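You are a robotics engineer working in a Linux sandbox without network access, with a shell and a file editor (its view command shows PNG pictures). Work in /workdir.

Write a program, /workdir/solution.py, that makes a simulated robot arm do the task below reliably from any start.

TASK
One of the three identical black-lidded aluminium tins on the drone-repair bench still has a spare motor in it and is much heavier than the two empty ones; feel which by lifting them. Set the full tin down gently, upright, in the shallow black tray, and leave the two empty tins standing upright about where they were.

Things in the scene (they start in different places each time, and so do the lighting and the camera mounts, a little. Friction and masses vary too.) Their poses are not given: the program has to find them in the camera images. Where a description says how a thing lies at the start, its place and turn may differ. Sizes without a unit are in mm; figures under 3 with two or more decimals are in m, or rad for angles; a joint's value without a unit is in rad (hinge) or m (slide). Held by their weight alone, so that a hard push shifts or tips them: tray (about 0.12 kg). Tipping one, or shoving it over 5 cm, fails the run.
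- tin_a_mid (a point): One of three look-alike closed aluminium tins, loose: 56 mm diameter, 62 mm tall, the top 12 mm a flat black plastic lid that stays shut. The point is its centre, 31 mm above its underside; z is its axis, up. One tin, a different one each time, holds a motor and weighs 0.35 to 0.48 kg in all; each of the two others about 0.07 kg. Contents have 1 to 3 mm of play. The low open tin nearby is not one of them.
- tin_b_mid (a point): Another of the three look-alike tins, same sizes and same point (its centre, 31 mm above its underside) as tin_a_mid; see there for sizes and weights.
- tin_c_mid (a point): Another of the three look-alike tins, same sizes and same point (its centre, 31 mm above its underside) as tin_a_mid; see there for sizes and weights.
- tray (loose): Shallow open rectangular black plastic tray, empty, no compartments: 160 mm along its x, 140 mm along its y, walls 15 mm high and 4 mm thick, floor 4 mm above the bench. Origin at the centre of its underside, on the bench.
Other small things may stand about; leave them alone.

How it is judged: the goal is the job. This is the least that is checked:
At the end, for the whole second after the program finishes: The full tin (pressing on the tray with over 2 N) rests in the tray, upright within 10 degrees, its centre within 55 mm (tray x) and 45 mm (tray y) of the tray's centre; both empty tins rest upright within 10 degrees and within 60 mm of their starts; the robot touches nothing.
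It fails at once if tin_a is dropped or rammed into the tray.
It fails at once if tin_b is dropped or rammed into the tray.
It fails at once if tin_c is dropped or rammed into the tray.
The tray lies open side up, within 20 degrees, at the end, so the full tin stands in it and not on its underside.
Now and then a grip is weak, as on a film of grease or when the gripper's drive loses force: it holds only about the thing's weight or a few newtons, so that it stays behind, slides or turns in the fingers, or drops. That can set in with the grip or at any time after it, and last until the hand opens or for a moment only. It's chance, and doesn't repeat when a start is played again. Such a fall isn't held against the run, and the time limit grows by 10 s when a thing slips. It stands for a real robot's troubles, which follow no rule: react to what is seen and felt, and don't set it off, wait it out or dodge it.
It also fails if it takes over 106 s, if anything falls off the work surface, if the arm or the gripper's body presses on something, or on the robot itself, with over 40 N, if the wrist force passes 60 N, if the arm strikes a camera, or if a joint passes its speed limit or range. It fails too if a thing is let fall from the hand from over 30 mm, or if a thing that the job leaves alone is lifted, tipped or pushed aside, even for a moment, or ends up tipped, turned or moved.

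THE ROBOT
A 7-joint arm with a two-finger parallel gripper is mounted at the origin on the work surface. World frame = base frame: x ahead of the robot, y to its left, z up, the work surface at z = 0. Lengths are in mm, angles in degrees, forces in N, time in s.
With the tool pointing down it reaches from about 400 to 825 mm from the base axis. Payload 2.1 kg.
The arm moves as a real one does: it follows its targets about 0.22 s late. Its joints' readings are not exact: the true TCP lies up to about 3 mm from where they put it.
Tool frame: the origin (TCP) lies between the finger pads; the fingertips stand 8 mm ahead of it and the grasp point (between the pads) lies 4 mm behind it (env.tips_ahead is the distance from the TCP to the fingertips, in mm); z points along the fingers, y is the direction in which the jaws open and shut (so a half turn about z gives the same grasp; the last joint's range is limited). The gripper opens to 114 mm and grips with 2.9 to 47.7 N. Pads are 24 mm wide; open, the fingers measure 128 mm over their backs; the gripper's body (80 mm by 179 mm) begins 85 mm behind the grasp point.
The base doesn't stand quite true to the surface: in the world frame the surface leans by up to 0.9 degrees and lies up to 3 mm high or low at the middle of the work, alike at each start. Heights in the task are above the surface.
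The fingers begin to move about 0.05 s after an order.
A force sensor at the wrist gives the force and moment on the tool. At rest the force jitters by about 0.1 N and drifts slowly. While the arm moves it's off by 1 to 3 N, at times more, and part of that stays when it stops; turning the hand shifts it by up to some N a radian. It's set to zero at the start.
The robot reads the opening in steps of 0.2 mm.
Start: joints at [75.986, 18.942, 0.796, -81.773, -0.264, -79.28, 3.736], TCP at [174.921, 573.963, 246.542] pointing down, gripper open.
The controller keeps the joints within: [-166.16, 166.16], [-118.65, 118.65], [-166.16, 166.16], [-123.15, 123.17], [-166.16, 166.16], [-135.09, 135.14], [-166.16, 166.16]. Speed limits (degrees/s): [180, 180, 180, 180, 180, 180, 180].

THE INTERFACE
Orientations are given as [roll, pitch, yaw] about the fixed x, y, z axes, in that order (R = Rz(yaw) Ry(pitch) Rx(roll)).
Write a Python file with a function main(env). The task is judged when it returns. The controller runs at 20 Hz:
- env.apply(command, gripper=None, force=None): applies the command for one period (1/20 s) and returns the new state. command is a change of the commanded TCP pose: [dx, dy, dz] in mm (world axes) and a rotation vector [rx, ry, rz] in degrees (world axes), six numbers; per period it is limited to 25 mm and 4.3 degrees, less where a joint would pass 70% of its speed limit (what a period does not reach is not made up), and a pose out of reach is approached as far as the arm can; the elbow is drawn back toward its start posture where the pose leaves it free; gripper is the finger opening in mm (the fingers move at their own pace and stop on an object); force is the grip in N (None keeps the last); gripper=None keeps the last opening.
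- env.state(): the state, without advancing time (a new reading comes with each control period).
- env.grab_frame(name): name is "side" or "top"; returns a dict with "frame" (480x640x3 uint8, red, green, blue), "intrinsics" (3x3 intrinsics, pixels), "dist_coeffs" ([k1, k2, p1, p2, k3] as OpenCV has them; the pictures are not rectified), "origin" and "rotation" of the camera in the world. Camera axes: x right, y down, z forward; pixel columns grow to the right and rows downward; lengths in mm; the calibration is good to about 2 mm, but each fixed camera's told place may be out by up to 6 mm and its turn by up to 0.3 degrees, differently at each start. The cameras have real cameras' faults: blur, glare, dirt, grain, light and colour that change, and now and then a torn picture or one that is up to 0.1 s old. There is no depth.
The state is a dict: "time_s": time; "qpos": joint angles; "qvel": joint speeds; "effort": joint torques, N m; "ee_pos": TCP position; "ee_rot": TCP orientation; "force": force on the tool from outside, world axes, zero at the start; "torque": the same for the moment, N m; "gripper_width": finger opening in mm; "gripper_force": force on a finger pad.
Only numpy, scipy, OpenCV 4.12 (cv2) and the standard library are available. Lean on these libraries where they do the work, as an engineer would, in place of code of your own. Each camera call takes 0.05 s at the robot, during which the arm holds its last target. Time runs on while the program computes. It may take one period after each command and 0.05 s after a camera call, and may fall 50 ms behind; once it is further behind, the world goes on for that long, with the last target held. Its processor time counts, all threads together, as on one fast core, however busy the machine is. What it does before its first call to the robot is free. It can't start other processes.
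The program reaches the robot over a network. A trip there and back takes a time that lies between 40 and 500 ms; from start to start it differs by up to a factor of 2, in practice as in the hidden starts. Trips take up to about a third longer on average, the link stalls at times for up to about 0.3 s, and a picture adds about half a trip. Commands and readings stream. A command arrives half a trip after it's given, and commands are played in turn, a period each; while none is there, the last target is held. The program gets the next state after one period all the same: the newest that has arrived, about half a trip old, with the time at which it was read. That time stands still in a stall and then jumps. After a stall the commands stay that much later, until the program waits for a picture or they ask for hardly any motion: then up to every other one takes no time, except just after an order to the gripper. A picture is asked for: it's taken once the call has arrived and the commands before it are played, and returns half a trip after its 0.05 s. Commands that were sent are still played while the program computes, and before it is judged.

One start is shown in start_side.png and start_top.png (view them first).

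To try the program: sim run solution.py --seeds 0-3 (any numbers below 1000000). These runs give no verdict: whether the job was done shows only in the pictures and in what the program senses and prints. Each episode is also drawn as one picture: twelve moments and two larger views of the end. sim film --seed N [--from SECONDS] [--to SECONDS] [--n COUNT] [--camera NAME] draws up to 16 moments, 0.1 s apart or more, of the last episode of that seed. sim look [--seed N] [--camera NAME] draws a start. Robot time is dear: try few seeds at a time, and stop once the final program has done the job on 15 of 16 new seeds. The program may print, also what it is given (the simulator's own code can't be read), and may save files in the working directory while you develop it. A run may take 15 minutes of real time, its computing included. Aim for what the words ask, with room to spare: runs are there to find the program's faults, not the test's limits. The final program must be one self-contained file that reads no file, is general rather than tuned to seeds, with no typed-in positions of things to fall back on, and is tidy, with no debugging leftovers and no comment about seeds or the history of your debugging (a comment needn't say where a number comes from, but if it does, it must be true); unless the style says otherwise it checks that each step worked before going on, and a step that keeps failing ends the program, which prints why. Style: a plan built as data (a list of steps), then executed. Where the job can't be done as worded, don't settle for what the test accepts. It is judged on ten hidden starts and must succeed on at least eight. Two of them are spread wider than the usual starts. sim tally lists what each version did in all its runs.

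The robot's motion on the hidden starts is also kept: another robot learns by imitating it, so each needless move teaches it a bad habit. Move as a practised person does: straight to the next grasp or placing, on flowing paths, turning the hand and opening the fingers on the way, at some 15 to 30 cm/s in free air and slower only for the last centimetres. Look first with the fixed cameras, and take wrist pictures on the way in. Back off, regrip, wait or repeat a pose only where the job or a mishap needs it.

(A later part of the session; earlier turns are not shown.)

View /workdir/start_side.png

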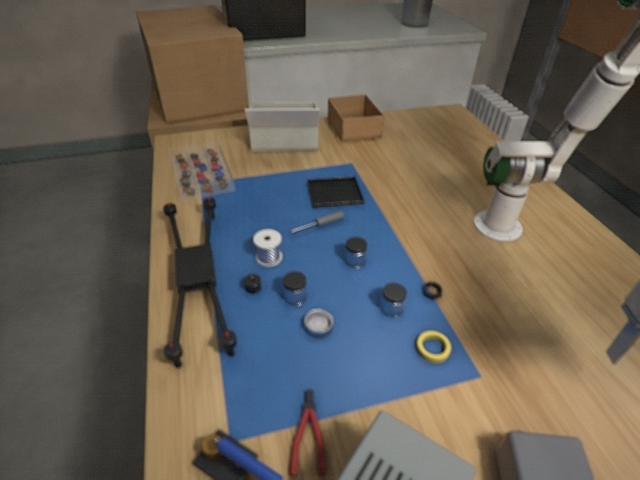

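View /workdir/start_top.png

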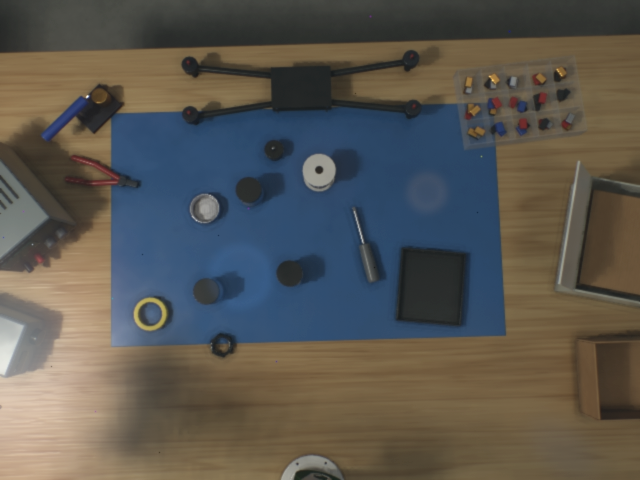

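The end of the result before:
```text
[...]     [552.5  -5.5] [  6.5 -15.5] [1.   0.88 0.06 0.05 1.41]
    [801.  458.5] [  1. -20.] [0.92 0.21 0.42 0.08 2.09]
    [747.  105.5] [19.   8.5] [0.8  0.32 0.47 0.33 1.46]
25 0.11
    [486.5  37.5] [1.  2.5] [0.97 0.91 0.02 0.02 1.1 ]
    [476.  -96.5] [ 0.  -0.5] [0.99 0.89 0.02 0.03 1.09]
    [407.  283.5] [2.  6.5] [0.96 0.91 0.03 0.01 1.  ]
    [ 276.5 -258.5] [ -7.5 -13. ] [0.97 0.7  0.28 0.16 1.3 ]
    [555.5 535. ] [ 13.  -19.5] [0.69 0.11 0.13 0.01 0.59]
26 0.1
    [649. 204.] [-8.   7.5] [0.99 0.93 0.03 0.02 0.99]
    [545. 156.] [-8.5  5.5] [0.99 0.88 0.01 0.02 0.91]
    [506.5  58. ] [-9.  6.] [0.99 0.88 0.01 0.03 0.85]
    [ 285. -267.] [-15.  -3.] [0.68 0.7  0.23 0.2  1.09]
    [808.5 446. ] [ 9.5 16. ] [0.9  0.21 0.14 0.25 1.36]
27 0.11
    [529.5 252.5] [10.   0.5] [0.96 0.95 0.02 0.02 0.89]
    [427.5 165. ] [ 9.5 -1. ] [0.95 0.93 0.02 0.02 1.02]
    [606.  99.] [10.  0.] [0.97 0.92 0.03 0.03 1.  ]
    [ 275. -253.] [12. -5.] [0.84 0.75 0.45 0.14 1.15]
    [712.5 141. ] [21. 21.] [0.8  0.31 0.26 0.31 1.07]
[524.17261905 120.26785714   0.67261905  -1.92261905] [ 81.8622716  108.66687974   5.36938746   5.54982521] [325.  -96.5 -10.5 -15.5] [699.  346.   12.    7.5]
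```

```bash
cd /workdir; cat > probe.py <<'E'
import numpy as np, pickle
from scipy.spatial.transform import Rotation
def main(env):
    s=env.state(); cmd=np.r_[s['ee_pos'],s['ee_rot'][2]]; log=[]; tag=['']
    def send(p,**k):
        d=p-cmd; s=env.apply([*d[:3],0,0,d[3]],**k); cmd[:]=p; log.append((tag[0],cmd.copy(),s)); return s
    def move(p,v=200,**k):
        p=np.array(p,float); a=cmd.copy(); n=int(max(np.linalg.norm(p[:3]-a[:3])/v*1.5,abs(p[3]-a[3])/40,.4)*20)
        for u in np.linspace(0,1,n+1)[1:]: send(a+(p-a)*(3*u*u-2*u**3),**k)
    def wait(n,**k):
        for _ in range(n): s=send(cmd.copy(),**k)
        return s
    R=Rotation.from_euler('xyz',s['ee_rot'],degrees=True)
    env.apply([0,0,0,*(Rotation.from_euler('xyz',[180,0,cmd[3]],degrees=True)*R.inv()).as_rotvec(degrees=True)])
    for x,y in [(380,219),(540,177),(521,75)]:
        tag[0]='go'; move([x,y,120,0 ],gripper=90); tag[0]='down'; move([x,y,40,0],120); wait(10)
        tag[0]='close'; wait(20,gripper=40,force=25)
        tag[0]='lift'; move([x,y,55,0],40); wait(24)
        tag[0]='lower'; move([x,y,41,0],40); wait(10)
        tag[0]='open'; wait(12,gripper=90); move([x,y,120,0])
    for x,y in [(480,340),(660,130),(720,-200),(430,-130),(280,-380)]:
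        tag[0]='go'; move([x,y,110,0],gripper=0); move([x,y,22,0]); f0=wait(14)['force'][2]
        tag[0]='touch'
        for i in range(60):
            s=send(cmd+[0,0,-.4,0])
            if s['force'][2]-f0>4: break
        print(x,y,s['ee_pos'],cmd,s['force'][2]-f0); wait(8)
        tag[0]='up'; move([x,y,110,0])
    pickle.dump(log,open('/workdir/probe.pkl','wb'))
E
sim run probe.py --seeds 0; python -c "import matplotlib; print(matplotlib.__version__)"
```

```text
seed 0: ran (61.12 s)
  peaks (forces smoothed over 0.04 s; joint_speed as a share of its limit): {'wrist_N': 21.19, 'joint_speed': 0.18}
  printed:
    480 340 [481.96921369 338.14530522   3.43126722] [480.  340.   -1.6   0. ] 5.753145614647767
    660 130 [661.98206367 128.13454814   4.74639812] [660.  130.    0.8   0. ] 4.36984254262643
    720 -200 [ 721.96395771 -201.85059654    7.74462029] [ 720.  -200.     3.2    0. ] 4.9166333818533206
    430 -130 [ 431.96674076 -131.84321677    8.75785265] [ 430.  -130.     4.8    0. ] 5.355121710790273
    280 -380 [ 281.95280144 -381.85723982   11.8458565 ] [ 280.  -380.     8.4    0. ] 6.333142296581017
seed 0 drawn, picture: /workdir/pics/film_29_0.png
1 run
Traceback (most recent call last):
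  File "<string>", line 1, in <module>
    import matplotlib; print(matplotlib.__version__)
    ^^^^^^^^^^^^^^^^^
ModuleNotFoundError: No module named 'matplotlib'
```

```bash
cd /workdir; cat > dump.py <<'E'
import pickle,numpy as np
np.set_printoptions(precision=2,suppress=True,linewidth=200)
L=pickle.load(open('probe.pkl','rb'))
for i,(t,c,s) in enumerate(L[:620]):
    if i%3==0: print(i,t,round(s['time_s'],2),c[:3].round(1),s['ee_pos'].round(1),s['force'],s['torque'][:2],round(s['gripper_width'],1),round(s['gripper_force'],1))
print(L[0][2]['ee_rot'],L[100][2]['ee_rot'],L[100][2]['qpos'])
E
python dump.py; python - <<'E'
import pickle,numpy as np
L=pickle.load(open('/workdir/probe.pkl','rb'))
for i,(t,c,s) in enumerate(L):
    if t=='touch' and any(x[0]=='up' for x in L[i:i+16]): print(i,round(c[2],1),s['ee_pos'][2].round(2),s['force'][2].round(2), s['qpos'][3].round())
E
```

View /workdir/pics/film_29_0.png

```text
0 go 0.06 [173.1 575.5 246.3] [172.9 575.8 246.4] [0.1  0.03 0.04] [-0.01 -0.  ] 113.6 0.0
3 go 0.21 [175.3 571.8 245. ] [173.1 575.7 246.8] [-0.22  0.11  0.16] [-0.  0.] 109.9 0.0
6 go 0.36 [179.8 563.9 242.2] [173.3 574.8 247. ] [-0.65  0.01  0.02] [0.01 0.03] 92.9 0.0
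9 go 0.51 [186.5 552.4 238.1] [177.  571.  246.3] [-0.37  0.44 -0.19] [0.01 0.01] 90.2 0.0
12 go 0.66 [195.1 537.6 232.9] [182.1 562.  242.6] [-0.32  0.44  0.13] [0.01 0.  ] 90.0 0.0
15 go 0.81 [205.3 520.1 226.6] [189.3 549.8 238.2] [-0.57 -0.12 -0.13] [-0.  0.] 90.0 0.0
18 go 0.96 [216.8 500.1 219.6] [198.  534.8 232.8] [-0.5  -0.3  -0.13] [ 0.01 -0.  ] 90.0 0.0
21 go 1.11 [229.5 478.3 211.9] [208.3 517.2 226.6] [ 0.4   0.4  -0.28] [ 0.01 -0.  ] 90.0 0.0
24 go 1.26 [243.  455.  203.6] [219.9 497.3 219.6] [ 0.06  0.05 -0.01] [ 0.01 -0.02] 90.0 0.0
27 go 1.41 [257.2 430.7 195. ] [232.6 475.6 211.9] [ 0.43  0.76 -0.49] [ 0.01 -0.02] 90.0 0.0
30 go 1.56 [271.6 405.8 186.2] [246.1 452.5 203.6] [-0.04  0.25  0.06] [-0.   -0.02] 90.0 0.0
33 go 1.71 [286.2 380.7 177.3] [260.2 428.3 195. ] [ 1.27 -0.   -0.2 ] [-0.01 -0.03] 90.0 0.0
36 go 1.86 [300.5 355.9 168.5] [274.6 403.5 186.2] [ 1.56 -1.23 -0.32] [-0.01 -0.04] 90.0 0.0
39 go 2.01 [314.5 331.9 160. ] [289.1 378.6 177.4] [ 1.4  -0.91  0.01] [-0.02 -0.03] 90.0 0.0
42 go 2.16 [327.7 309.  151.9] [303.4 354.  168.6] [ 0.58 -0.49 -0.48] [-0.02 -0.05] 90.0 0.0
45 go 2.31 [340.1 287.8 144.4] [317.2 330.1 160.1] [ 1.17 -0.13  0.72] [-0.03 -0.06] 90.0 0.0
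48 go 2.46 [351.2 268.6 137.6] [330.4 307.3 152.1] [ 1.2  -0.86 -0.57] [-0.04 -0.06] 90.0 0.0
51 go 2.61 [360.9 251.9 131.7] [343.1 285.7 145.4] [ 1.3  -1.38 -0.46] [-0.05 -0.06] 90.0 0.0
54 go 2.76 [368.9 238.2 126.8] [353.9 266.9 139. ] [ 2.09 -0.37 -0.82] [-0.05 -0.06] 90.0 0.0
57 go 2.91 [374.9 227.8 123.1] [363.  250.7 132.6] [ 1.85 -1.85 -0.27] [-0.06 -0.07] 90.0 0.0
60 go 3.06 [378.7 221.3 120.8] [370.6 237.3 127.4] [ 1.85 -1.45  0.31] [-0.06 -0.08] 90.0 0.0
63 go 3.21 [380. 219. 120.] [376.4 227.1 123.7] [ 1.26 -1.94 -0.25] [-0.08 -0.07] 90.0 0.0
66 down 3.36 [380.  219.  115.1] [380.  220.7 121.4] [ 1.29 -2.06 -0.33] [-0.08 -0.06] 90.0 0.0
69 down 3.51 [380.  219.  102.7] [381.8 217.7 119.5] [ 1.51 -1.26 -0.21] [-0.06 -0.06] 90.0 0.0
72 down 3.66 [380. 219.  86.] [382.4 216.8 113.2] [ 1.24 -1.81 -0.27] [-0.07 -0.06] 90.0 0.0
75 down 3.81 [380.  219.   68.2] [382.2 217.  101. ] [ 1.63 -1.82 -0.31] [-0.06 -0.06] 90.0 0.0
78 down 3.96 [380.  219.   52.5] [382.1 217.2  85. ] [ 1.3  -1.24 -0.12] [-0.06 -0.05] 90.0 0.0
81 down 4.11 [380.  219.   42.2] [382.  217.3  68.1] [ 1.81 -1.7   0.15] [-0.06 -0.06] 90.0 0.0
84 down 4.26 [380. 219.  40.] [381.9 217.2  53.6] [ 1.85 -2.13  0.1 ] [-0.07 -0.07] 90.0 0.0
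87 down 4.41 [380. 219.  40.] [381.9 217.1  44.5] [ 1.17 -1.19 -0.3 ] [-0.06 -0.05] 90.0 0.0
90 down 4.56 [380. 219.  40.] [382.  217.2  41.4] [ 1.7  -1.31 -0.16] [-0.07 -0.06] 90.0 0.0
93 down 4.71 [380. 219.  40.] [382.1 217.2  40.6] [ 1.33 -1.65  0.07] [-0.06 -0.06] 90.0 0.0
96 close 4.86 [380. 219.  40.] [382.1 217.2  40.3] [ 1.3  -1.62 -0.13] [-0.06 -0.05] 89.8 0.0
99 close 5.01 [380. 219.  40.] [382.  217.2  40.2] [ 1.4  -1.64 -0.09] [-0.07 -0.06] 74.3 0.0
102 close 5.16 [380. 219.  40.] [382.  217.1  40.2] [ 1.07 -1.77 -0.34] [-0.1  -0.05] 55.4 25.1
105 close 5.31 [380. 219.  40.] [382.  217.2  40.2] [ 1.29 -1.63  0.11] [-0.08 -0.06] 55.4 25.0
108 close 5.46 [380. 219.  40.] [382.  217.2  40.2] [ 1.23 -1.83  0.23] [-0.09 -0.06] 55.4 25.0
111 close 5.61 [380. 219.  40.] [382.  217.2  40.2] [ 1.41 -1.53  0.36] [-0.09 -0.07] 55.4 25.0
114 lift 5.76 [380.  219.   40.3] [382.  217.1  40.2] [ 1.39 -1.63  0.18] [-0.09 -0.06] 55.4 25.0
117 lift 5.91 [380.  219.   44.5] [382.  217.2  40.2] [ 1.28 -1.48  0.17] [-0.08 -0.06] 55.4 25.0
120 lift 6.06 [380.  219.   50.5] [381.4 216.8  40.2] [ 1.47 -1.35 -0.06] [-0.02 -0.08] 55.4 25.0
123 lift 6.21 [380.  219.   54.7] [379.4 215.5  42.6] [ 1.2  -1.89 -1.  ] [-0.08 -0.07] 55.4 25.0
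126 lift 6.36 [380. 219.  55.] [380.4 216.2  48.9] [ 1.48 -1.66 -0.78] [-0.06 -0.06] 55.4 25.0
129 lift 6.51 [380. 219.  55.] [381.6 216.9  53.1] [ 0.9  -1.76 -0.71] [-0.06 -0.06] 55.4 25.0
132 lift 6.66 [380. 219.  55.] [381.8 217.1  54.5] [ 1.52 -1.38 -0.68] [-0.06 -0.07] 55.4 25.0
135 lift 6.81 [380. 219.  55.] [381.9 217.1  54.9] [ 1.46 -1.62 -0.88] [-0.06 -0.06] 55.4 25.0
138 lift 6.96 [380. 219.  55.] [381.9 217.2  55.1] [ 1.27 -1.36 -0.9 ] [-0.06 -0.06] 55.4 25.0
141 lift 7.11 [380. 219.  55.] [381.9 217.2  55.1] [ 1.18 -1.27 -0.92] [-0.06 -0.06] 55.4 25.0
144 lift 7.26 [380. 219.  55.] [382.  217.2  55.1] [ 1.19 -1.43 -0.83] [-0.06 -0.05] 55.4 25.0
147 lift 7.41 [380. 219.  55.] [382.  217.2  55.1] [ 1.16 -1.48 -0.77] [-0.06 -0.06] 55.4 25.0
150 lower 7.56 [380.  219.   53.5] [382.  217.2  55.1] [ 1.42 -1.49 -0.85] [-0.06 -0.06] 55.4 25.0
153 lower 7.71 [380. 219.  48.] [382.  217.2  55.1] [ 1.27 -1.42 -0.8 ] [-0.06 -0.06] 55.4 25.0
156 lower 7.86 [380.  219.   42.5] [382.7 217.9  54.7] [ 1.59 -1.55 -0.39] [-0.06 -0.06] 55.4 25.0
159 lower 8.01 [380. 219.  41.] [384.5 218.7  50. ] [ 1.75 -1.5  -0.8 ] [-0.03 -0.12] 55.4 25.0
162 lower 8.16 [380. 219.  41.] [382.8 217.6  44.5] [ 1.22 -1.64 -0.85] [-0.07 -0.06] 55.4 25.0
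165 lower 8.31 [380. 219.  41.] [382.3 217.3  42.2] [ 1.24 -1.72 -0.56] [-0.06 -0.06] 55.4 25.0
168 lower 8.46 [380. 219.  41.] [382.2 217.2  41.5] [ 1.37 -1.55 -0.52] [-0.06 -0.06] 55.4 25.0
171 open 8.61 [380. 219.  41.] [382.1 217.1  41.3] [ 1.31 -1.69 -0.58] [-0.06 -0.07] 55.6 12.3
174 open 8.76 [380. 219.  41.] [382.2 217.2  41.3] [ 1.52 -1.46  0.15] [-0.06 -0.05] 71.1 0.0
177 open 8.91 [380. 219.  41.] [382.2 217.2  41.3] [ 1.37 -1.67  0.16] [-0.05 -0.06] 88.0 0.0
180 open 9.06 [380. 219.  41.] [382.2 217.2  41.3] [ 1.29 -1.55  0.07] [-0.07 -0.06] 89.8 0.0
183 open 9.21 [380.  219.   55.4] [382.2 217.2  41.3] [ 1.18 -1.76  0.04] [-0.07 -0.05] 90.0 0.0
186 open 9.36 [380.  219.   85.9] [380.6 216.1  42.1] [ 1.65 -1.29 -0.65] [-0.07 -0.07] 90.0 0.0
189 open 9.51 [380.  219.  113.1] [378.3 215.3  58.1] [ 1.04 -1.51 -0.58] [-0.07 -0.06] 90.0 0.0
192 go 9.66 [380.8 218.8 120. ] [380.9 217.   84.8] [ 1.96 -2.36  0.44] [-0.08 -0.05] 90.0 0.0
195 go 9.81 [391.9 215.9 120. ] [381.4 217.2 106.7] [ 1.35 -1.81  0.4 ] [-0.07 -0.07] 90.0 0.0
198 go 9.96 [412.9 210.4 120. ] [382.2 217.3 116. ] [ 0.59 -1.06 -0.47] [-0.02 -0.02] 90.0 0.0
201 go 10.11 [440.2 203.2 120. ] [395.5 214.1 120.1] [ 1.02 -1.1  -0.06] [-0.01 -0.01] 90.0 0.0
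204 go 10.26 [470.  195.4 120. ] [417.  207.7 120.7] [ 0.31 -1.3  -0.59] [-0.07 -0.05] 90.0 0.0
207 go 10.41 [498.5 187.9 120. ] [443.4 200.7 120.9] [ 0.55 -1.11  0.27] [-0.05 -0.06] 90.0 0.0
210 go 10.56 [522.1 181.7 120. ] [472.1 193.1 120.9] [ 1.81 -1.59  0.11] [-0.07 -0.06] 90.0 0.0
213 go 10.71 [536.9 177.8 120. ] [501.2 185.3 120.9] [ 1.62 -2.17  0.71] [-0.06 -0.06] 90.0 0.0
216 down 10.86 [540.  177.  119.4] [524.2 178.5 120.8] [ 1.33 -2.05 -0.13] [-0.07 -0.07] 90.0 0.0
219 down 11.01 [540.  177.  111.7] [536.5 175.8 120.3] [ 1.76 -1.74 -0.15] [-0.08 -0.08] 90.0 0.0
222 down 11.16 [540.  177.   97.5] [540.4 175.2 118. ] [ 0.84 -1.44 -0.37] [-0.07 -0.06] 90.0 0.0
225 down 11.31 [540. 177.  80.] [543.9 176.5 111.5] [ 1.28 -1.97  0.36] [-0.07 -0.06] 90.0 0.0
228 down 11.46 [540.  177.   62.5] [543.3 176.1  97. ] [ 1.94 -1.95 -0.4 ] [-0.07 -0.06] 90.0 0.0
231 down 11.61 [540.  177.   48.3] [542.6 175.7  79.7] [ 0.96 -1.88  0.13] [-0.06 -0.05] 90.0 0.0
234 down 11.76 [540.  177.   40.6] [542.2 175.4  63. ] [ 1.48 -2.    0.25] [-0.07 -0.06] 90.0 0.0
237 down 11.91 [540. 177.  40.] [542.  175.2  49.8] [ 1.94 -1.68  0.19] [-0.06 -0.07] 90.0 0.0
240 down 12.06 [540. 177.  40.] [542.  175.1  43. ] [ 1.55 -1.34 -0.44] [-0.07 -0.06] 90.0 0.0
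243 down 12.21 [540. 177.  40.] [542.1 175.1  40.9] [ 1.33 -1.67  0.14] [-0.06 -0.07] 90.0 0.0
246 close 12.36 [540. 177.  40.] [541.9 175.1  39.8] [ 1.52 -1.34 -0.19] [-0.06 -0.06] 90.0 0.0
249 close 12.51 [540. 177.  40.] [541.7 175.   38.8] [ 1.52 -1.14 -0.11] [-0.05 -0.07] 86.3 0.0
252 close 12.66 [540. 177.  40.] [541.6 174.9  38.6] [ 1.78 -1.36  0.26] [-0.06 -0.06] 67.6 0.0
255 close 12.81 [540. 177.  40.] [541.7 175.2  39.1] [ 2.11 -0.86 -1.64] [-0.08 -0.15] 55.3 25.0
258 close 12.96 [540. 177.  40.] [541.3 175.   39.1] [ 1.93 -1.46 -2.89] [-0.07 -0.13] 55.3 25.0
261 close 13.11 [540. 177.  40.] [541.1 174.9  39.1] [ 1.72 -1.45 -4.25] [-0.07 -0.08] 55.3 25.0
264 close 13.26 [540. 177.  40.] [541.5 175.   39.5] [ 1.65 -1.61 -4.25] [-0.07 -0.08] 55.3 25.0
267 lift 13.41 [540.  177.   41.3] [541.8 175.1  39.9] [ 1.37 -1.8  -4.28] [-0.07 -0.07] 55.3 25.0
270 lift 13.56 [540.  177.   46.5] [541.9 175.1  40.2] [ 1.15 -1.7  -4.28] [-0.08 -0.06] 55.3 25.0
273 lift 13.71 [540.  177.   52.3] [541.5 175.   42.1] [ 1.23 -1.78 -4.44] [-0.09 -0.05] 55.3 25.0
276 lift 13.86 [540. 177.  55.] [539.9 174.3  45.8] [ 0.99 -1.64 -4.41] [-0.08 -0.07] 55.3 25.0
279 lift 14.01 [540. 177.  55.] [539.5 174.1  51. ] [ 1.1  -1.56 -3.84] [-0.07 -0.07] 55.3 25.0
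282 lift 14.16 [540. 177.  55.] [541.7 175.   53.9] [ 1.42 -1.3  -4.13] [-0.07 -0.07] 55.3 25.0
285 lift 14.31 [540. 177.  55.] [541.9 175.1  54.8] [ 1.27 -1.6  -4.19] [-0.08 -0.04] 55.3 25.0
288 lift 14.46 [540. 177.  55.] [542.2 175.2  55.1] [ 1.44 -1.8  -4.33] [-0.07 -0.07] 55.3 25.0
291 lift 14.61 [540. 177.  55.] [542.5 175.4  55.4] [ 1.28 -1.8  -4.24] [-0.08 -0.06] 55.3 25.0
294 lift 14.76 [540. 177.  55.] [542.8 175.5  55.6] [ 1.38 -1.72 -4.43] [-0.09 -0.07] 55.3 25.0
297 lift 14.91 [540. 177.  55.] [543.  175.6  55.8] [ 1.26 -1.7  -4.46] [-0.08 -0.07] 55.3 25.0
300 lift 15.06 [540. 177.  55.] [543.3 175.7  56. ] [ 1.38 -1.4  -4.35] [-0.08 -0.07] 55.3 25.0
303 lower 15.21 [540. 177.  52.] [542.9 175.5  55.8] [ 1.24 -1.81 -4.32] [-0.08 -0.07] 55.3 25.0
306 lower 15.36 [540.  177.   45.9] [542.1 175.2  55. ] [ 1.43 -1.91 -4.37] [-0.08 -0.06] 55.3 25.0
309 lower 15.51 [540.  177.   41.4] [542.4 175.3  53.4] [ 1.25 -1.83 -3.87] [-0.08 -0.06] 55.3 25.0
312 lower 15.66 [540. 177.  41.] [542.6 175.4  47.9] [ 2.19 -1.78 -4.72] [-0.07 -0.07] 55.3 25.0
315 lower 15.81 [540. 177.  41.] [542.1 175.2  43.4] [ 1.4  -1.68 -4.38] [-0.08 -0.07] 55.3 25.0
318 lower 15.96 [540. 177.  41.] [542.1 175.2  41.8] [ 1.35 -1.37 -4.37] [-0.07 -0.07] 55.3 25.0
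321 open 16.11 [540. 177.  41.] [542.1 175.2  41.4] [ 1.31 -1.47 -4.38] [-0.06 -0.07] 55.3 25.0
324 open 16.26 [540. 177.  41.] [542.2 175.   41.6] [ 1.49 -1.41  0.71] [-0.05 -0.06] 59.0 0.0
327 open 16.41 [540. 177.  41.] [542.4 175.1  41.3] [ 1.04 -1.63 -0.12] [-0.05 -0.04] 77.7 0.0
330 open 16.56 [540. 177.  41.] [542.7 175.3  41.3] [ 1.48 -1.56 -0.3 ] [-0.06 -0.07] 89.3 0.0
333 open 16.71 [540.  177.   42.8] [542.4 175.3  41. ] [ 1.56 -1.28 -0.01] [-0.06 -0.06] 90.0 0.0
336 open 16.86 [540.  177.   64.7] [542.2 175.2  40.7] [ 1.49 -1.51 -0.1 ] [-0.06 -0.06] 90.0 0.0
339 open 17.01 [540.  177.   96.3] [539.1 174.1  45.3] [ 1.55 -2.19 -0.61] [-0.08 -0.05] 90.0 0.0
342 open 17.16 [540.  177.  118.2] [539.2 174.   67.2] [ 1.11 -0.85  0.41] [-0.07 -0.07] 90.0 0.0
345 go 17.31 [539.1 172.  120. ] [541.6 174.9  94.5] [ 0.55 -1.57  0.01] [-0.06 -0.05] 90.0 0.0
348 go 17.46 [535.1 150.6 120. ] [541.7 174.6 112.2] [ 1.41 -1.47 -0.1 ] [-0.07 -0.06] 90.0 0.0
351 go 17.61 [529.6 120.9 120. ] [540.9 169.7 119. ] [ 1.35 -0.26 -0.02] [-0.03 -0.04] 90.0 0.0
354 go 17.76 [524.3  92.9 120. ] [537.4 147.2 120.5] [ 1.   -1.31 -0.46] [-0.04 -0.06] 90.0 0.0
357 go 17.91 [521.2  76.3 120. ] [532.5 117.8 120.7] [ 1.55 -0.81 -0.3 ] [-0.06 -0.06] 90.0 0.0
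360 down 18.06 [521.   75.  117.8] [527.7  90.6 120.8] [ 1.19 -1.78 -0.12] [-0.09 -0.06] 90.0 0.0
363 down 18.21 [521.   75.  107.5] [523.3  77.2 120.2] [ 0.85 -2.14 -0.32] [-0.09 -0.06] 90.0 0.0
366 down 18.36 [521.   75.   91.8] [523.2  74.  117. ] [ 1.45 -1.76  0.61] [-0.08 -0.05] 90.0 0.0
369 down 18.51 [521.  75.  74.] [523.4  72.7 107.5] [ 1.23 -1.49  0.17] [-0.07 -0.06] 90.0 0.0
372 down 18.66 [521.   75.   57.3] [523.2  73.1  91.5] [ 1.7  -1.46 -0.46] [-0.06 -0.06] 90.0 0.0
375 down 18.81 [521.   75.   44.9] [523.1  73.2  74. ] [ 1.94 -0.55  0.29] [-0.06 -0.06] 90.0 0.0
378 down 18.96 [521.  75.  40.] [523.1  73.2  58.1] [ 1.62 -1.33 -0.09] [-0.07 -0.06] 90.0 0.0
381 down 19.11 [521.  75.  40.] [523.   73.2  46.7] [ 1.3  -1.73 -0.08] [-0.06 -0.06] 90.0 0.0
384 down 19.26 [521.  75.  40.] [523.1  73.2  42. ] [ 1.14 -1.35 -0.19] [-0.05 -0.06] 90.0 0.0
387 down 19.41 [521.  75.  40.] [523.1  73.3  40.7] [ 1.24 -1.52 -0.15] [-0.06 -0.05] 90.0 0.0
390 close 19.56 [521.  75.  40.] [523.1  73.3  40.4] [ 1.58 -1.51  0.05] [-0.06 -0.06] 90.0 0.0
393 close 19.71 [521.  75.  40.] [523.   73.2  40.2] [ 1.37 -1.39  0.18] [-0.06 -0.06] 80.7 0.0
396 close 19.86 [521.  75.  40.] [523.   73.2  40.1] [ 1.54 -1.46  0.17] [-0.06 -0.06] 61.0 0.0
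399 close 20.01 [521.  75.  40.] [523.   73.1  40. ] [ 1.32 -1.35  0.6 ] [-0.08 -0.06] 55.3 25.0
402 close 20.16 [521.  75.  40.] [523.   73.1  40. ] [ 1.62 -1.26  1.27] [-0.07 -0.05] 55.3 25.0
405 close 20.31 [521.  75.  40.] [523.   73.1  40. ] [ 1.35 -1.07  2.49] [-0.06 -0.05] 55.3 25.0
408 close 20.46 [521.  75.  40.] [523.   73.1  40. ] [ 1.1  -1.23  4.15] [-0.05  0.04] 55.3 25.0
411 lift 20.61 [521.   75.   42.7] [523.   73.1  40. ] [ 0.71 -1.18  5.88] [-0.04  0.13] 55.3 25.0
414 lift 20.76 [521.   75.   48.5] [523.   73.1  40. ] [ 1.23 -1.39  2.57] [-0.08  0.05] 55.3 25.0
417 lift 20.91 [521.   75.   53.7] [523.1  73.2  41.6] [ 1.41 -1.56 -1.16] [-0.06 -0.06] 55.3 25.0
420 lift 21.06 [521.  75.  55.] [519.4  72.4  46.4] [ 1.19 -1.97 -0.87] [-0.07 -0.05] 55.3 25.0
423 lift 21.21 [521.  75.  55.] [522.1  72.9  51.9] [ 1.51 -1.75 -0.24] [-0.06 -0.06] 55.3 25.0
426 lift 21.36 [521.  75.  55.] [523.3  73.2  54.2] [ 1.37 -1.34 -0.49] [-0.06 -0.06] 55.3 25.0
429 lift 21.51 [521.  75.  55.] [523.1  73.2  54.8] [ 1.3  -1.17 -0.86] [-0.05 -0.06] 55.3 25.0
432 lift 21.66 [521.  75.  55.] [523.1  73.2  55. ] [ 1.43 -1.24 -0.95] [-0.06 -0.06] 55.3 25.0
435 lift 21.81 [521.  75.  55.] [523.1  73.2  55.1] [ 1.45 -1.31 -0.94] [-0.06 -0.07] 55.3 25.0
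438 lift 21.96 [521.  75.  55.] [523.1  73.2  55.1] [ 1.68 -1.13 -0.88] [-0.06 -0.06] 55.3 25.0
441 lift 22.11 [521.  75.  55.] [523.1  73.2  55.2] [ 1.56 -1.3  -0.92] [-0.05 -0.06] 55.3 25.0
444 lower 22.26 [521.   75.   54.6] [523.1  73.2  55.2] [ 1.55 -1.26 -0.9 ] [-0.06 -0.06] 55.3 25.0
447 lower 22.41 [521.   75.   50.1] [523.2  73.2  55.3] [ 1.66 -1.22 -0.86] [-0.05 -0.06] 55.3 25.0
450 lower 22.56 [521.  75.  44.] [523.7  73.3  55.2] [ 1.46 -1.57 -0.79] [-0.06 -0.05] 55.3 25.0
453 lower 22.71 [521.  75.  41.] [525.9  73.8  52.6] [ 2.17 -1.42 -0.46] [-0.06 -0.1 ] 55.3 25.0
456 lower 22.86 [521.  75.  41.] [524.3  73.4  46.2] [ 1.9  -1.11 -0.95] [-0.06 -0.05] 55.3 25.0
459 lower 23.01 [521.  75.  41.] [523.5  73.2  42.8] [ 1.17 -1.41 -0.55] [-0.07 -0.07] 55.3 25.0
462 lower 23.16 [521.  75.  41.] [523.3  73.1  41.7] [ 1.26 -1.61 -0.54] [-0.07 -0.06] 55.3 25.0
465 open 23.31 [521.  75.  41.] [523.1  73.1  41.3] [ 1.36 -1.43 -0.69] [-0.06 -0.06] 55.3 25.0
468 open 23.46 [521.  75.  41.] [523.1  73.1  41.3] [ 1.4  -1.6   0.15] [-0.06 -0.05] 64.6 0.0
471 open 23.61 [521.  75.  41.] [523.2  73.2  41.3] [ 1.55 -1.53  0.02] [-0.06 -0.07] 84.3 0.0
474 open 23.76 [521.  75.  41.] [523.2  73.2  41.3] [ 1.56 -1.66  0.05] [-0.07 -0.05] 89.7 0.0
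477 open 23.91 [521.   75.   47.9] [522.9  73.2  41.1] [ 1.66 -1.77  0.05] [-0.06 -0.06] 90.0 0.0
480 open 24.06 [521.   75.   75.1] [522.6  73.2  41.1] [ 1.64 -1.5  -0.44] [-0.07 -0.09] 90.0 0.0
483 open 24.21 [521.   75.  105.6] [518.3  72.2  50.1] [ 1.31 -1.56 -0.51] [-0.07 -0.05] 90.0 0.0
486 open 24.36 [521.  75. 120.] [521.1  72.8  75.5] [ 0.66 -1.41  0.13] [-0.05 -0.06] 90.0 0.0
489 go 24.51 [520.3  79.2 119.8] [522.6  72.9 101. ] [ 1.16 -2.12  0.7 ] [-0.06 -0.06] 89.8 0.0
492 go 24.66 [518.5  91.1 119.4] [522.6  73.6 114.1] [ 1.28 -1.13  0.42] [-0.06 -0.06] 74.3 0.0
495 go 24.81 [515.7 109.2 118.7] [521.7  77.9 117.9] [ 0.91 -1.67  0.03] [-0.09 -0.06] 54.3 0.0
498 go 24.96 [512.1 132.2 117.8] [520.   90.5 118.7] [ 1.35 -1.38 -0.18] [-0.09 -0.06] 34.1 0.0
501 go 25.11 [508.  158.8 116.8] [517.2 109.1 118.5] [ 1.45 -1.68 -0.7 ] [-0.07 -0.06] 13.7 0.0
504 go 25.26 [503.6 187.7 115.7] [514.  132.3 119.1] [ 1.8  -2.56  0.14] [-0.07 -0.07] 0.8 0.0
507 go 25.41 [499.  217.4 114.6] [510.2 158.6 119.2] [ 1.2  -0.71 -0.16] [-0.06 -0.07] 0.5 0.0
510 go 25.56 [494.4 246.7 113.5] [506.1 187.3 118.3] [ 1.74 -1.45 -0.58] [-0.07 -0.06] 0.5 0.0
513 go 25.71 [490.2 274.2 112.5] [501.6 216.7 117.3] [ 0.66 -1.4   0.13] [-0.05 -0.06] 0.5 0.0
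516 go 25.86 [486.4 298.6 111.6] [497.  245.6 116.2] [ 1.68 -1.42  0.12] [-0.06 -0.05] 0.5 0.0
519 go 26.01 [483.3 318.5 110.8] [492.7 272.8 115.2] [ 0.87 -1.73  0.32] [-0.05 -0.06] 0.5 0.0
522 go 26.16 [481.1 332.6 110.3] [488.6 297.  113.8] [ 2.1  -2.29 -1.02] [-0.07 -0.06] 0.5 0.0
525 go 26.31 [480.1 339.5 110. ] [484.7 317.2 111.9] [ 1.55 -1.42 -0.4 ] [-0.04 -0.06] 0.5 0.0
528 go 26.46 [480.  340.  104.4] [483.1 329.6 110.8] [ 1.45 -1.42  0.03] [-0.05 -0.05] 0.5 0.0
531 go 26.61 [480. 340.  81.] [482.  335.9 109.6] [ 1.29 -1.53  0.61] [-0.07 -0.05] 0.5 0.0
534 go 26.76 [480. 340.  51.] [482.8 339.  101.6] [ 1.25 -2.1   0.17] [-0.06 -0.06] 0.5 0.0
537 go 26.91 [480.  340.   27.6] [484.  339.7  78.9] [ 1.28 -0.71 -0.3 ] [-0.05 -0.06] 0.5 0.0
540 go 26.92 [480. 340.  22.] [483.9 339.6  77.4] [ 1.44 -1.06 -0.23] [-0.07 -0.05] 0.5 0.0
543 go 27.21 [480. 340.  22.] [483.5 337.1  34.8] [ 1.26 -2.04 -0.34] [-0.09 -0.09] 0.5 0.0
546 go 27.36 [480. 340.  22.] [483.1 337.8  28.1] [ 1.3  -1.4  -0.32] [-0.06 -0.06] 0.5 0.0
549 go 27.51 [480. 340.  22.] [482.4 338.1  24. ] [ 1.81 -1.09  0.37] [-0.06 -0.06] 0.5 0.0
552 go 27.66 [480. 340.  22.] [482.2 338.3  22.8] [ 1.44 -1.27  0.09] [-0.06 -0.06] 0.5 0.0
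555 touch 27.81 [480.  340.   21.2] [482.  338.3  22.4] [ 1.52 -1.4   0.18] [-0.06 -0.05] 0.5 0.0
558 touch 27.96 [480. 340.  20.] [481.8 338.1  22.1] [ 1.23 -1.54 -0.15] [-0.06 -0.06] 0.5 0.0
561 touch 28.11 [480.  340.   18.8] [481.6 337.9  21.8] [ 1.28 -1.5  -0.06] [-0.06 -0.06] 0.5 0.0
564 touch 28.26 [480.  340.   17.6] [481.6 337.9  21.1] [ 1.07 -1.27 -0.23] [-0.06 -0.06] 0.5 0.0
567 touch 28.41 [480.  340.   16.4] [481.8 338.   20.2] [ 1.43 -1.6   0.22] [-0.06 -0.06] 0.5 0.0
570 touch 28.56 [480.  340.   15.2] [481.9 338.1  19.1] [ 1.38 -1.72 -0.04] [-0.06 -0.07] 0.5 0.0
573 touch 28.71 [480. 340.  14.] [482.1 338.3  18.1] [ 1.62 -1.32 -0.11] [-0.05 -0.07] 0.5 0.0
576 touch 28.86 [480.  340.   12.8] [482.3 338.4  17.1] [ 1.5  -1.19  0.09] [-0.06 -0.07] 0.5 0.0
579 touch 29.01 [480.  340.   11.6] [482.5 338.6  16. ] [ 1.75 -1.31  0.21] [-0.06 -0.06] 0.5 0.0
582 touch 29.16 [480.  340.   10.4] [482.2 338.4  14.5] [ 1.85 -1.88  0.23] [-0.07 -0.06] 0.5 0.0
585 touch 29.31 [480.  340.    9.2] [482.1 338.3  13.3] [ 1.28 -1.55  0.2 ] [-0.06 -0.06] 0.5 0.0
588 touch 29.46 [480. 340.   8.] [482.  338.2  12. ] [ 1.3  -1.33 -0.05] [-0.07 -0.06] 0.5 0.0
591 touch 29.61 [480.  340.    6.8] [482.  338.2  10.8] [ 1.41 -1.23 -0.34] [-0.07 -0.05] 0.5 0.0
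594 touch 29.76 [480.  340.    5.6] [482.  338.2   9.6] [ 1.49 -1.15  0.14] [-0.06 -0.06] 0.5 0.0
597 touch 29.91 [480.  340.    4.4] [482.  338.2   8.4] [ 1.56 -1.21 -0.34] [-0.06 -0.06] 0.5 0.0
600 touch 30.06 [480.  340.    3.2] [482.  338.2   7.2] [ 1.54 -1.45  0.19] [-0.06 -0.07] 0.5 0.0
603 touch 30.15 [480. 340.   2.] [482.  338.2   6.5] [ 1.31 -1.61  0.26] [-0.06 -0.06] 0.5 0.0
606 touch 30.36 [480.  340.    0.8] [482.  338.2   4.8] [ 1.53 -1.63 -0.15] [-0.06 -0.06] 0.5 0.0
609 touch 30.51 [480.  340.   -0.4] [482.  338.2   3.6] [ 1.54 -1.52 -0.14] [-0.06 -0.07] 0.5 0.0
612 touch 30.66 [480.  340.   -1.6] [482.  338.1   3.4] [ 1.59 -1.45  6.02] [-0.03 -0.03] 0.5 2.9
615 touch 30.81 [480.  340.   -1.6] [482.  338.1   3.4] [ 0.69 -1.62 10.73] [-0.13  0.09] 0.5 5.2
618 touch 30.96 [480.  340.   -1.6] [481.9 338.2   3.3] [-0.18 -2.54 15.25] [-0.3   0.33] 0.5 7.4
[-179.92   -0.18   73.21] [179.93   0.16  -0.16] [  50.91   16.62  -18.69 -116.51    7.11  -48.09   28.34]
606 0.8 4.81 -0.15 -99.0
607 0.4 4.39 -0.02 -99.0
608 0.0 4.0 0.1 -99.0
609 -0.4 3.6 -0.14 -99.0
610 -0.8 3.49 3.26 -99.0
611 -1.2 3.47 3.79 -99.0
612 -1.6 3.43 6.02 -99.0
613 -1.6 3.41 7.38 -99.0
614 -1.6 3.38 9.1 -99.0
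615 -1.6 3.36 10.73 -99.0
616 -1.6 3.33 12.07 -99.0
617 -1.6 3.32 13.63 -99.0
618 -1.6 3.29 15.25 -99.0
619 -1.6 3.27 16.43 -99.0
620 -1.6 3.26 17.53 -99.0
751 3.2 5.99 -0.08 -85.0
752 2.8 5.6 0.17 -85.0
753 2.4 5.2 0.14 -85.0
754 2.0 4.81 1.8 -85.0
755 1.6 4.79 2.13 -85.0
756 1.2 4.77 3.49 -85.0
757 0.8 4.75 4.36 -85.0
758 0.8 4.71 5.85 -85.0
759 0.8 4.69 6.98 -85.0
760 0.8 4.66 7.93 -85.0
761 0.8 4.65 9.15 -85.0
762 0.8 4.63 9.62 -85.0
763 0.8 4.62 10.08 -85.0
764 0.8 4.64 10.19 -85.0
765 0.8 4.62 10.3 -85.0
899 5.6 8.4 0.1 -71.0
900 5.2 8.0 0.21 -71.0
901 4.8 7.85 0.63 -71.0
902 4.4 7.82 1.94 -71.0
903 4.0 7.79 2.99 -71.0
904 3.6 7.77 3.84 -71.0
905 3.2 7.74 4.95 -71.0
906 3.2 7.72 6.3 -71.0
907 3.2 7.7 7.17 -71.0
908 3.2 7.67 7.98 -71.0
909 3.2 7.66 8.7 -71.0
910 3.2 7.66 9.57 -71.0
911 3.2 7.64 9.94 -71.0
912 3.2 7.62 10.34 -71.0
913 3.2 7.63 10.61 -71.0
1037 7.2 10.66 -0.11 -118.0
1038 6.8 10.26 -0.46 -118.0
1039 6.4 9.87 0.02 -118.0
1040 6.0 9.47 -0.11 -119.0
1041 5.6 9.06 -0.22 -119.0
1042 5.2 8.84 1.63 -119.0
1043 4.8 8.76 5.53 -119.0
1044 4.8 8.74 7.15 -118.0
1045 4.8 8.7 9.38 -118.0
1046 4.8 8.67 11.38 -118.0
1047 4.8 8.65 13.75 -118.0
1048 4.8 8.62 16.1 -118.0
1049 4.8 8.59 17.86 -118.0
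1050 4.8 8.58 18.89 -118.0
1051 4.8 8.57 20.08 -118.0
1164 10.8 13.48 0.31 -114.0
1165 10.4 13.07 0.15 -114.0
1166 10.0 12.67 0.38 -114.0
1167 9.6 12.27 0.27 -114.0
1168 9.2 11.91 2.92 -114.0
1169 8.8 11.89 3.52 -114.0
1170 8.4 11.85 6.53 -114.0
1171 8.4 11.81 8.36 -114.0
1172 8.4 11.8 10.06 -114.0
1173 8.4 11.77 11.51 -114.0
1174 8.4 11.74 13.44 -114.0
1175 8.4 11.73 14.56 -114.0
1176 8.4 11.73 15.25 -114.0
1177 8.4 11.72 15.53 -114.0
1178 8.4 11.71 15.67 -114.0
```

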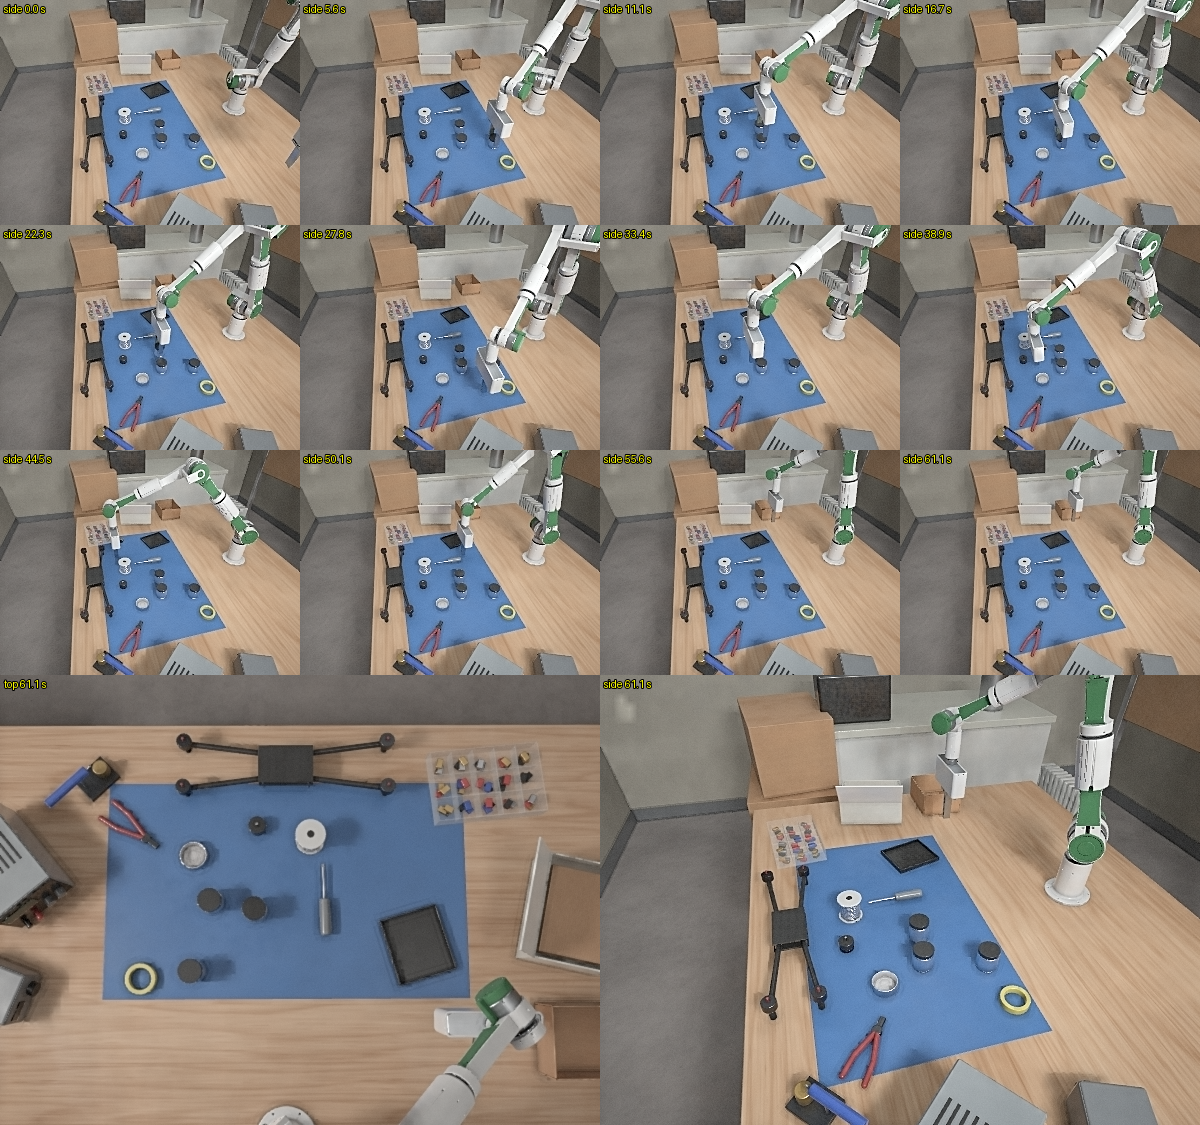

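```bash
cd /workdir; cat > p2.py <<'E'
def main(env):
    print(env.state()['ee_pos'])
    for n in ("top","side"): env.grab_frame(n); print(env.state()['ee_pos'])
    for i in range(24):
        s=env.apply([0]*6)
        if i%4==3: print(round(s['time_s'],2),s['ee_pos'].round(2),s['ee_rot'].round(2))
E
sim run p2.py --seeds 1-2
python - <<'E'
import pickle,glob,numpy as np
print(np.array([pickle.load(open(f,'rb'))[0]['ee_pos'] for f in sorted(glob.glob('data/*'))]).round(1)[:8])
P=np.array([[482,338,-4.45],[662,128,-3.15],[722,-202,-.15],[432,-132,.85],[282,-382,3.95]])
A=np.c_[np.ones(5),P[:,:2]];c=np.linalg.lstsq(A,P[:,2])[0];print(c,A@c-P[:,2])
E
```

```text
seed 1: ran (2.98 s)
  peaks (forces smoothed over 0.04 s; joint_speed as a share of its limit): {'wrist_N': 0.01, 'joint_speed': 0.0}
  printed:
    [172.93347732 575.80762574 246.38140318]
    [172.94313177 575.83220875 246.42253333]
    [172.96426501 575.83683638 246.43263724]
    0.57 [172.96 575.84 246.44] [-179.92   -0.18   73.21]
    0.77 [172.96 575.84 246.43] [-179.92   -0.18   73.21]
    0.97 [172.96 575.84 246.44] [-179.92   -0.18   73.21]
    1.17 [172.95 575.85 246.45] [-179.92   -0.18   73.21]
    1.37 [172.96 575.84 246.43] [-179.92   -0.18   73.21]
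    1.57 [172.96 575.84 246.44] [-179.92   -0.18   73.21]
seed 2: ran (3.09 s)
  peaks (forces smoothed over 0.04 s; joint_speed as a share of its limit): {'wrist_N': 0.01, 'joint_speed': 0.0}
  printed:
    [172.92914975 575.81416681 246.38421827]
    [172.95686593 575.83000507 246.42362628]
    [172.95837282 575.83956339 246.44113408]
    0.65 [172.96 575.84 246.44] [-179.92   -0.18   73.21]
    0.85 [172.96 575.84 246.44] [-179.92   -0.18   73.21]
    1.05 [172.96 575.84 246.43] [-179.92   -0.18   73.21]
    1.25 [172.96 575.84 246.44] [-179.92   -0.18   73.21]
    1.45 [172.95 575.84 246.44] [-179.92   -0.18   73.21]
    1.65 [172.97 575.84 246.44] [-179.92   -0.18   73.21]
seed 1 drawn, picture: /workdir/pics/film_31_1.png
seed 2 drawn, picture: /workdir/pics/film_31_2.png
2 run
[[172.9 575.8 246.4]
 [172.9 575.8 246.4]
 [172.9 575.8 246.4]
 [172.9 575.8 246.4]
 [172.9 575.8 246.4]
 [172.9 575.8 246.4]
 [172.9 575.8 246.4]
 [172.9 575.8 246.4]]
[ 1.57812666 -0.00519473 -0.0102471 ] [ 0.06074535 -0.02241502  0.04744468 -0.16338015  0.07760514]
```

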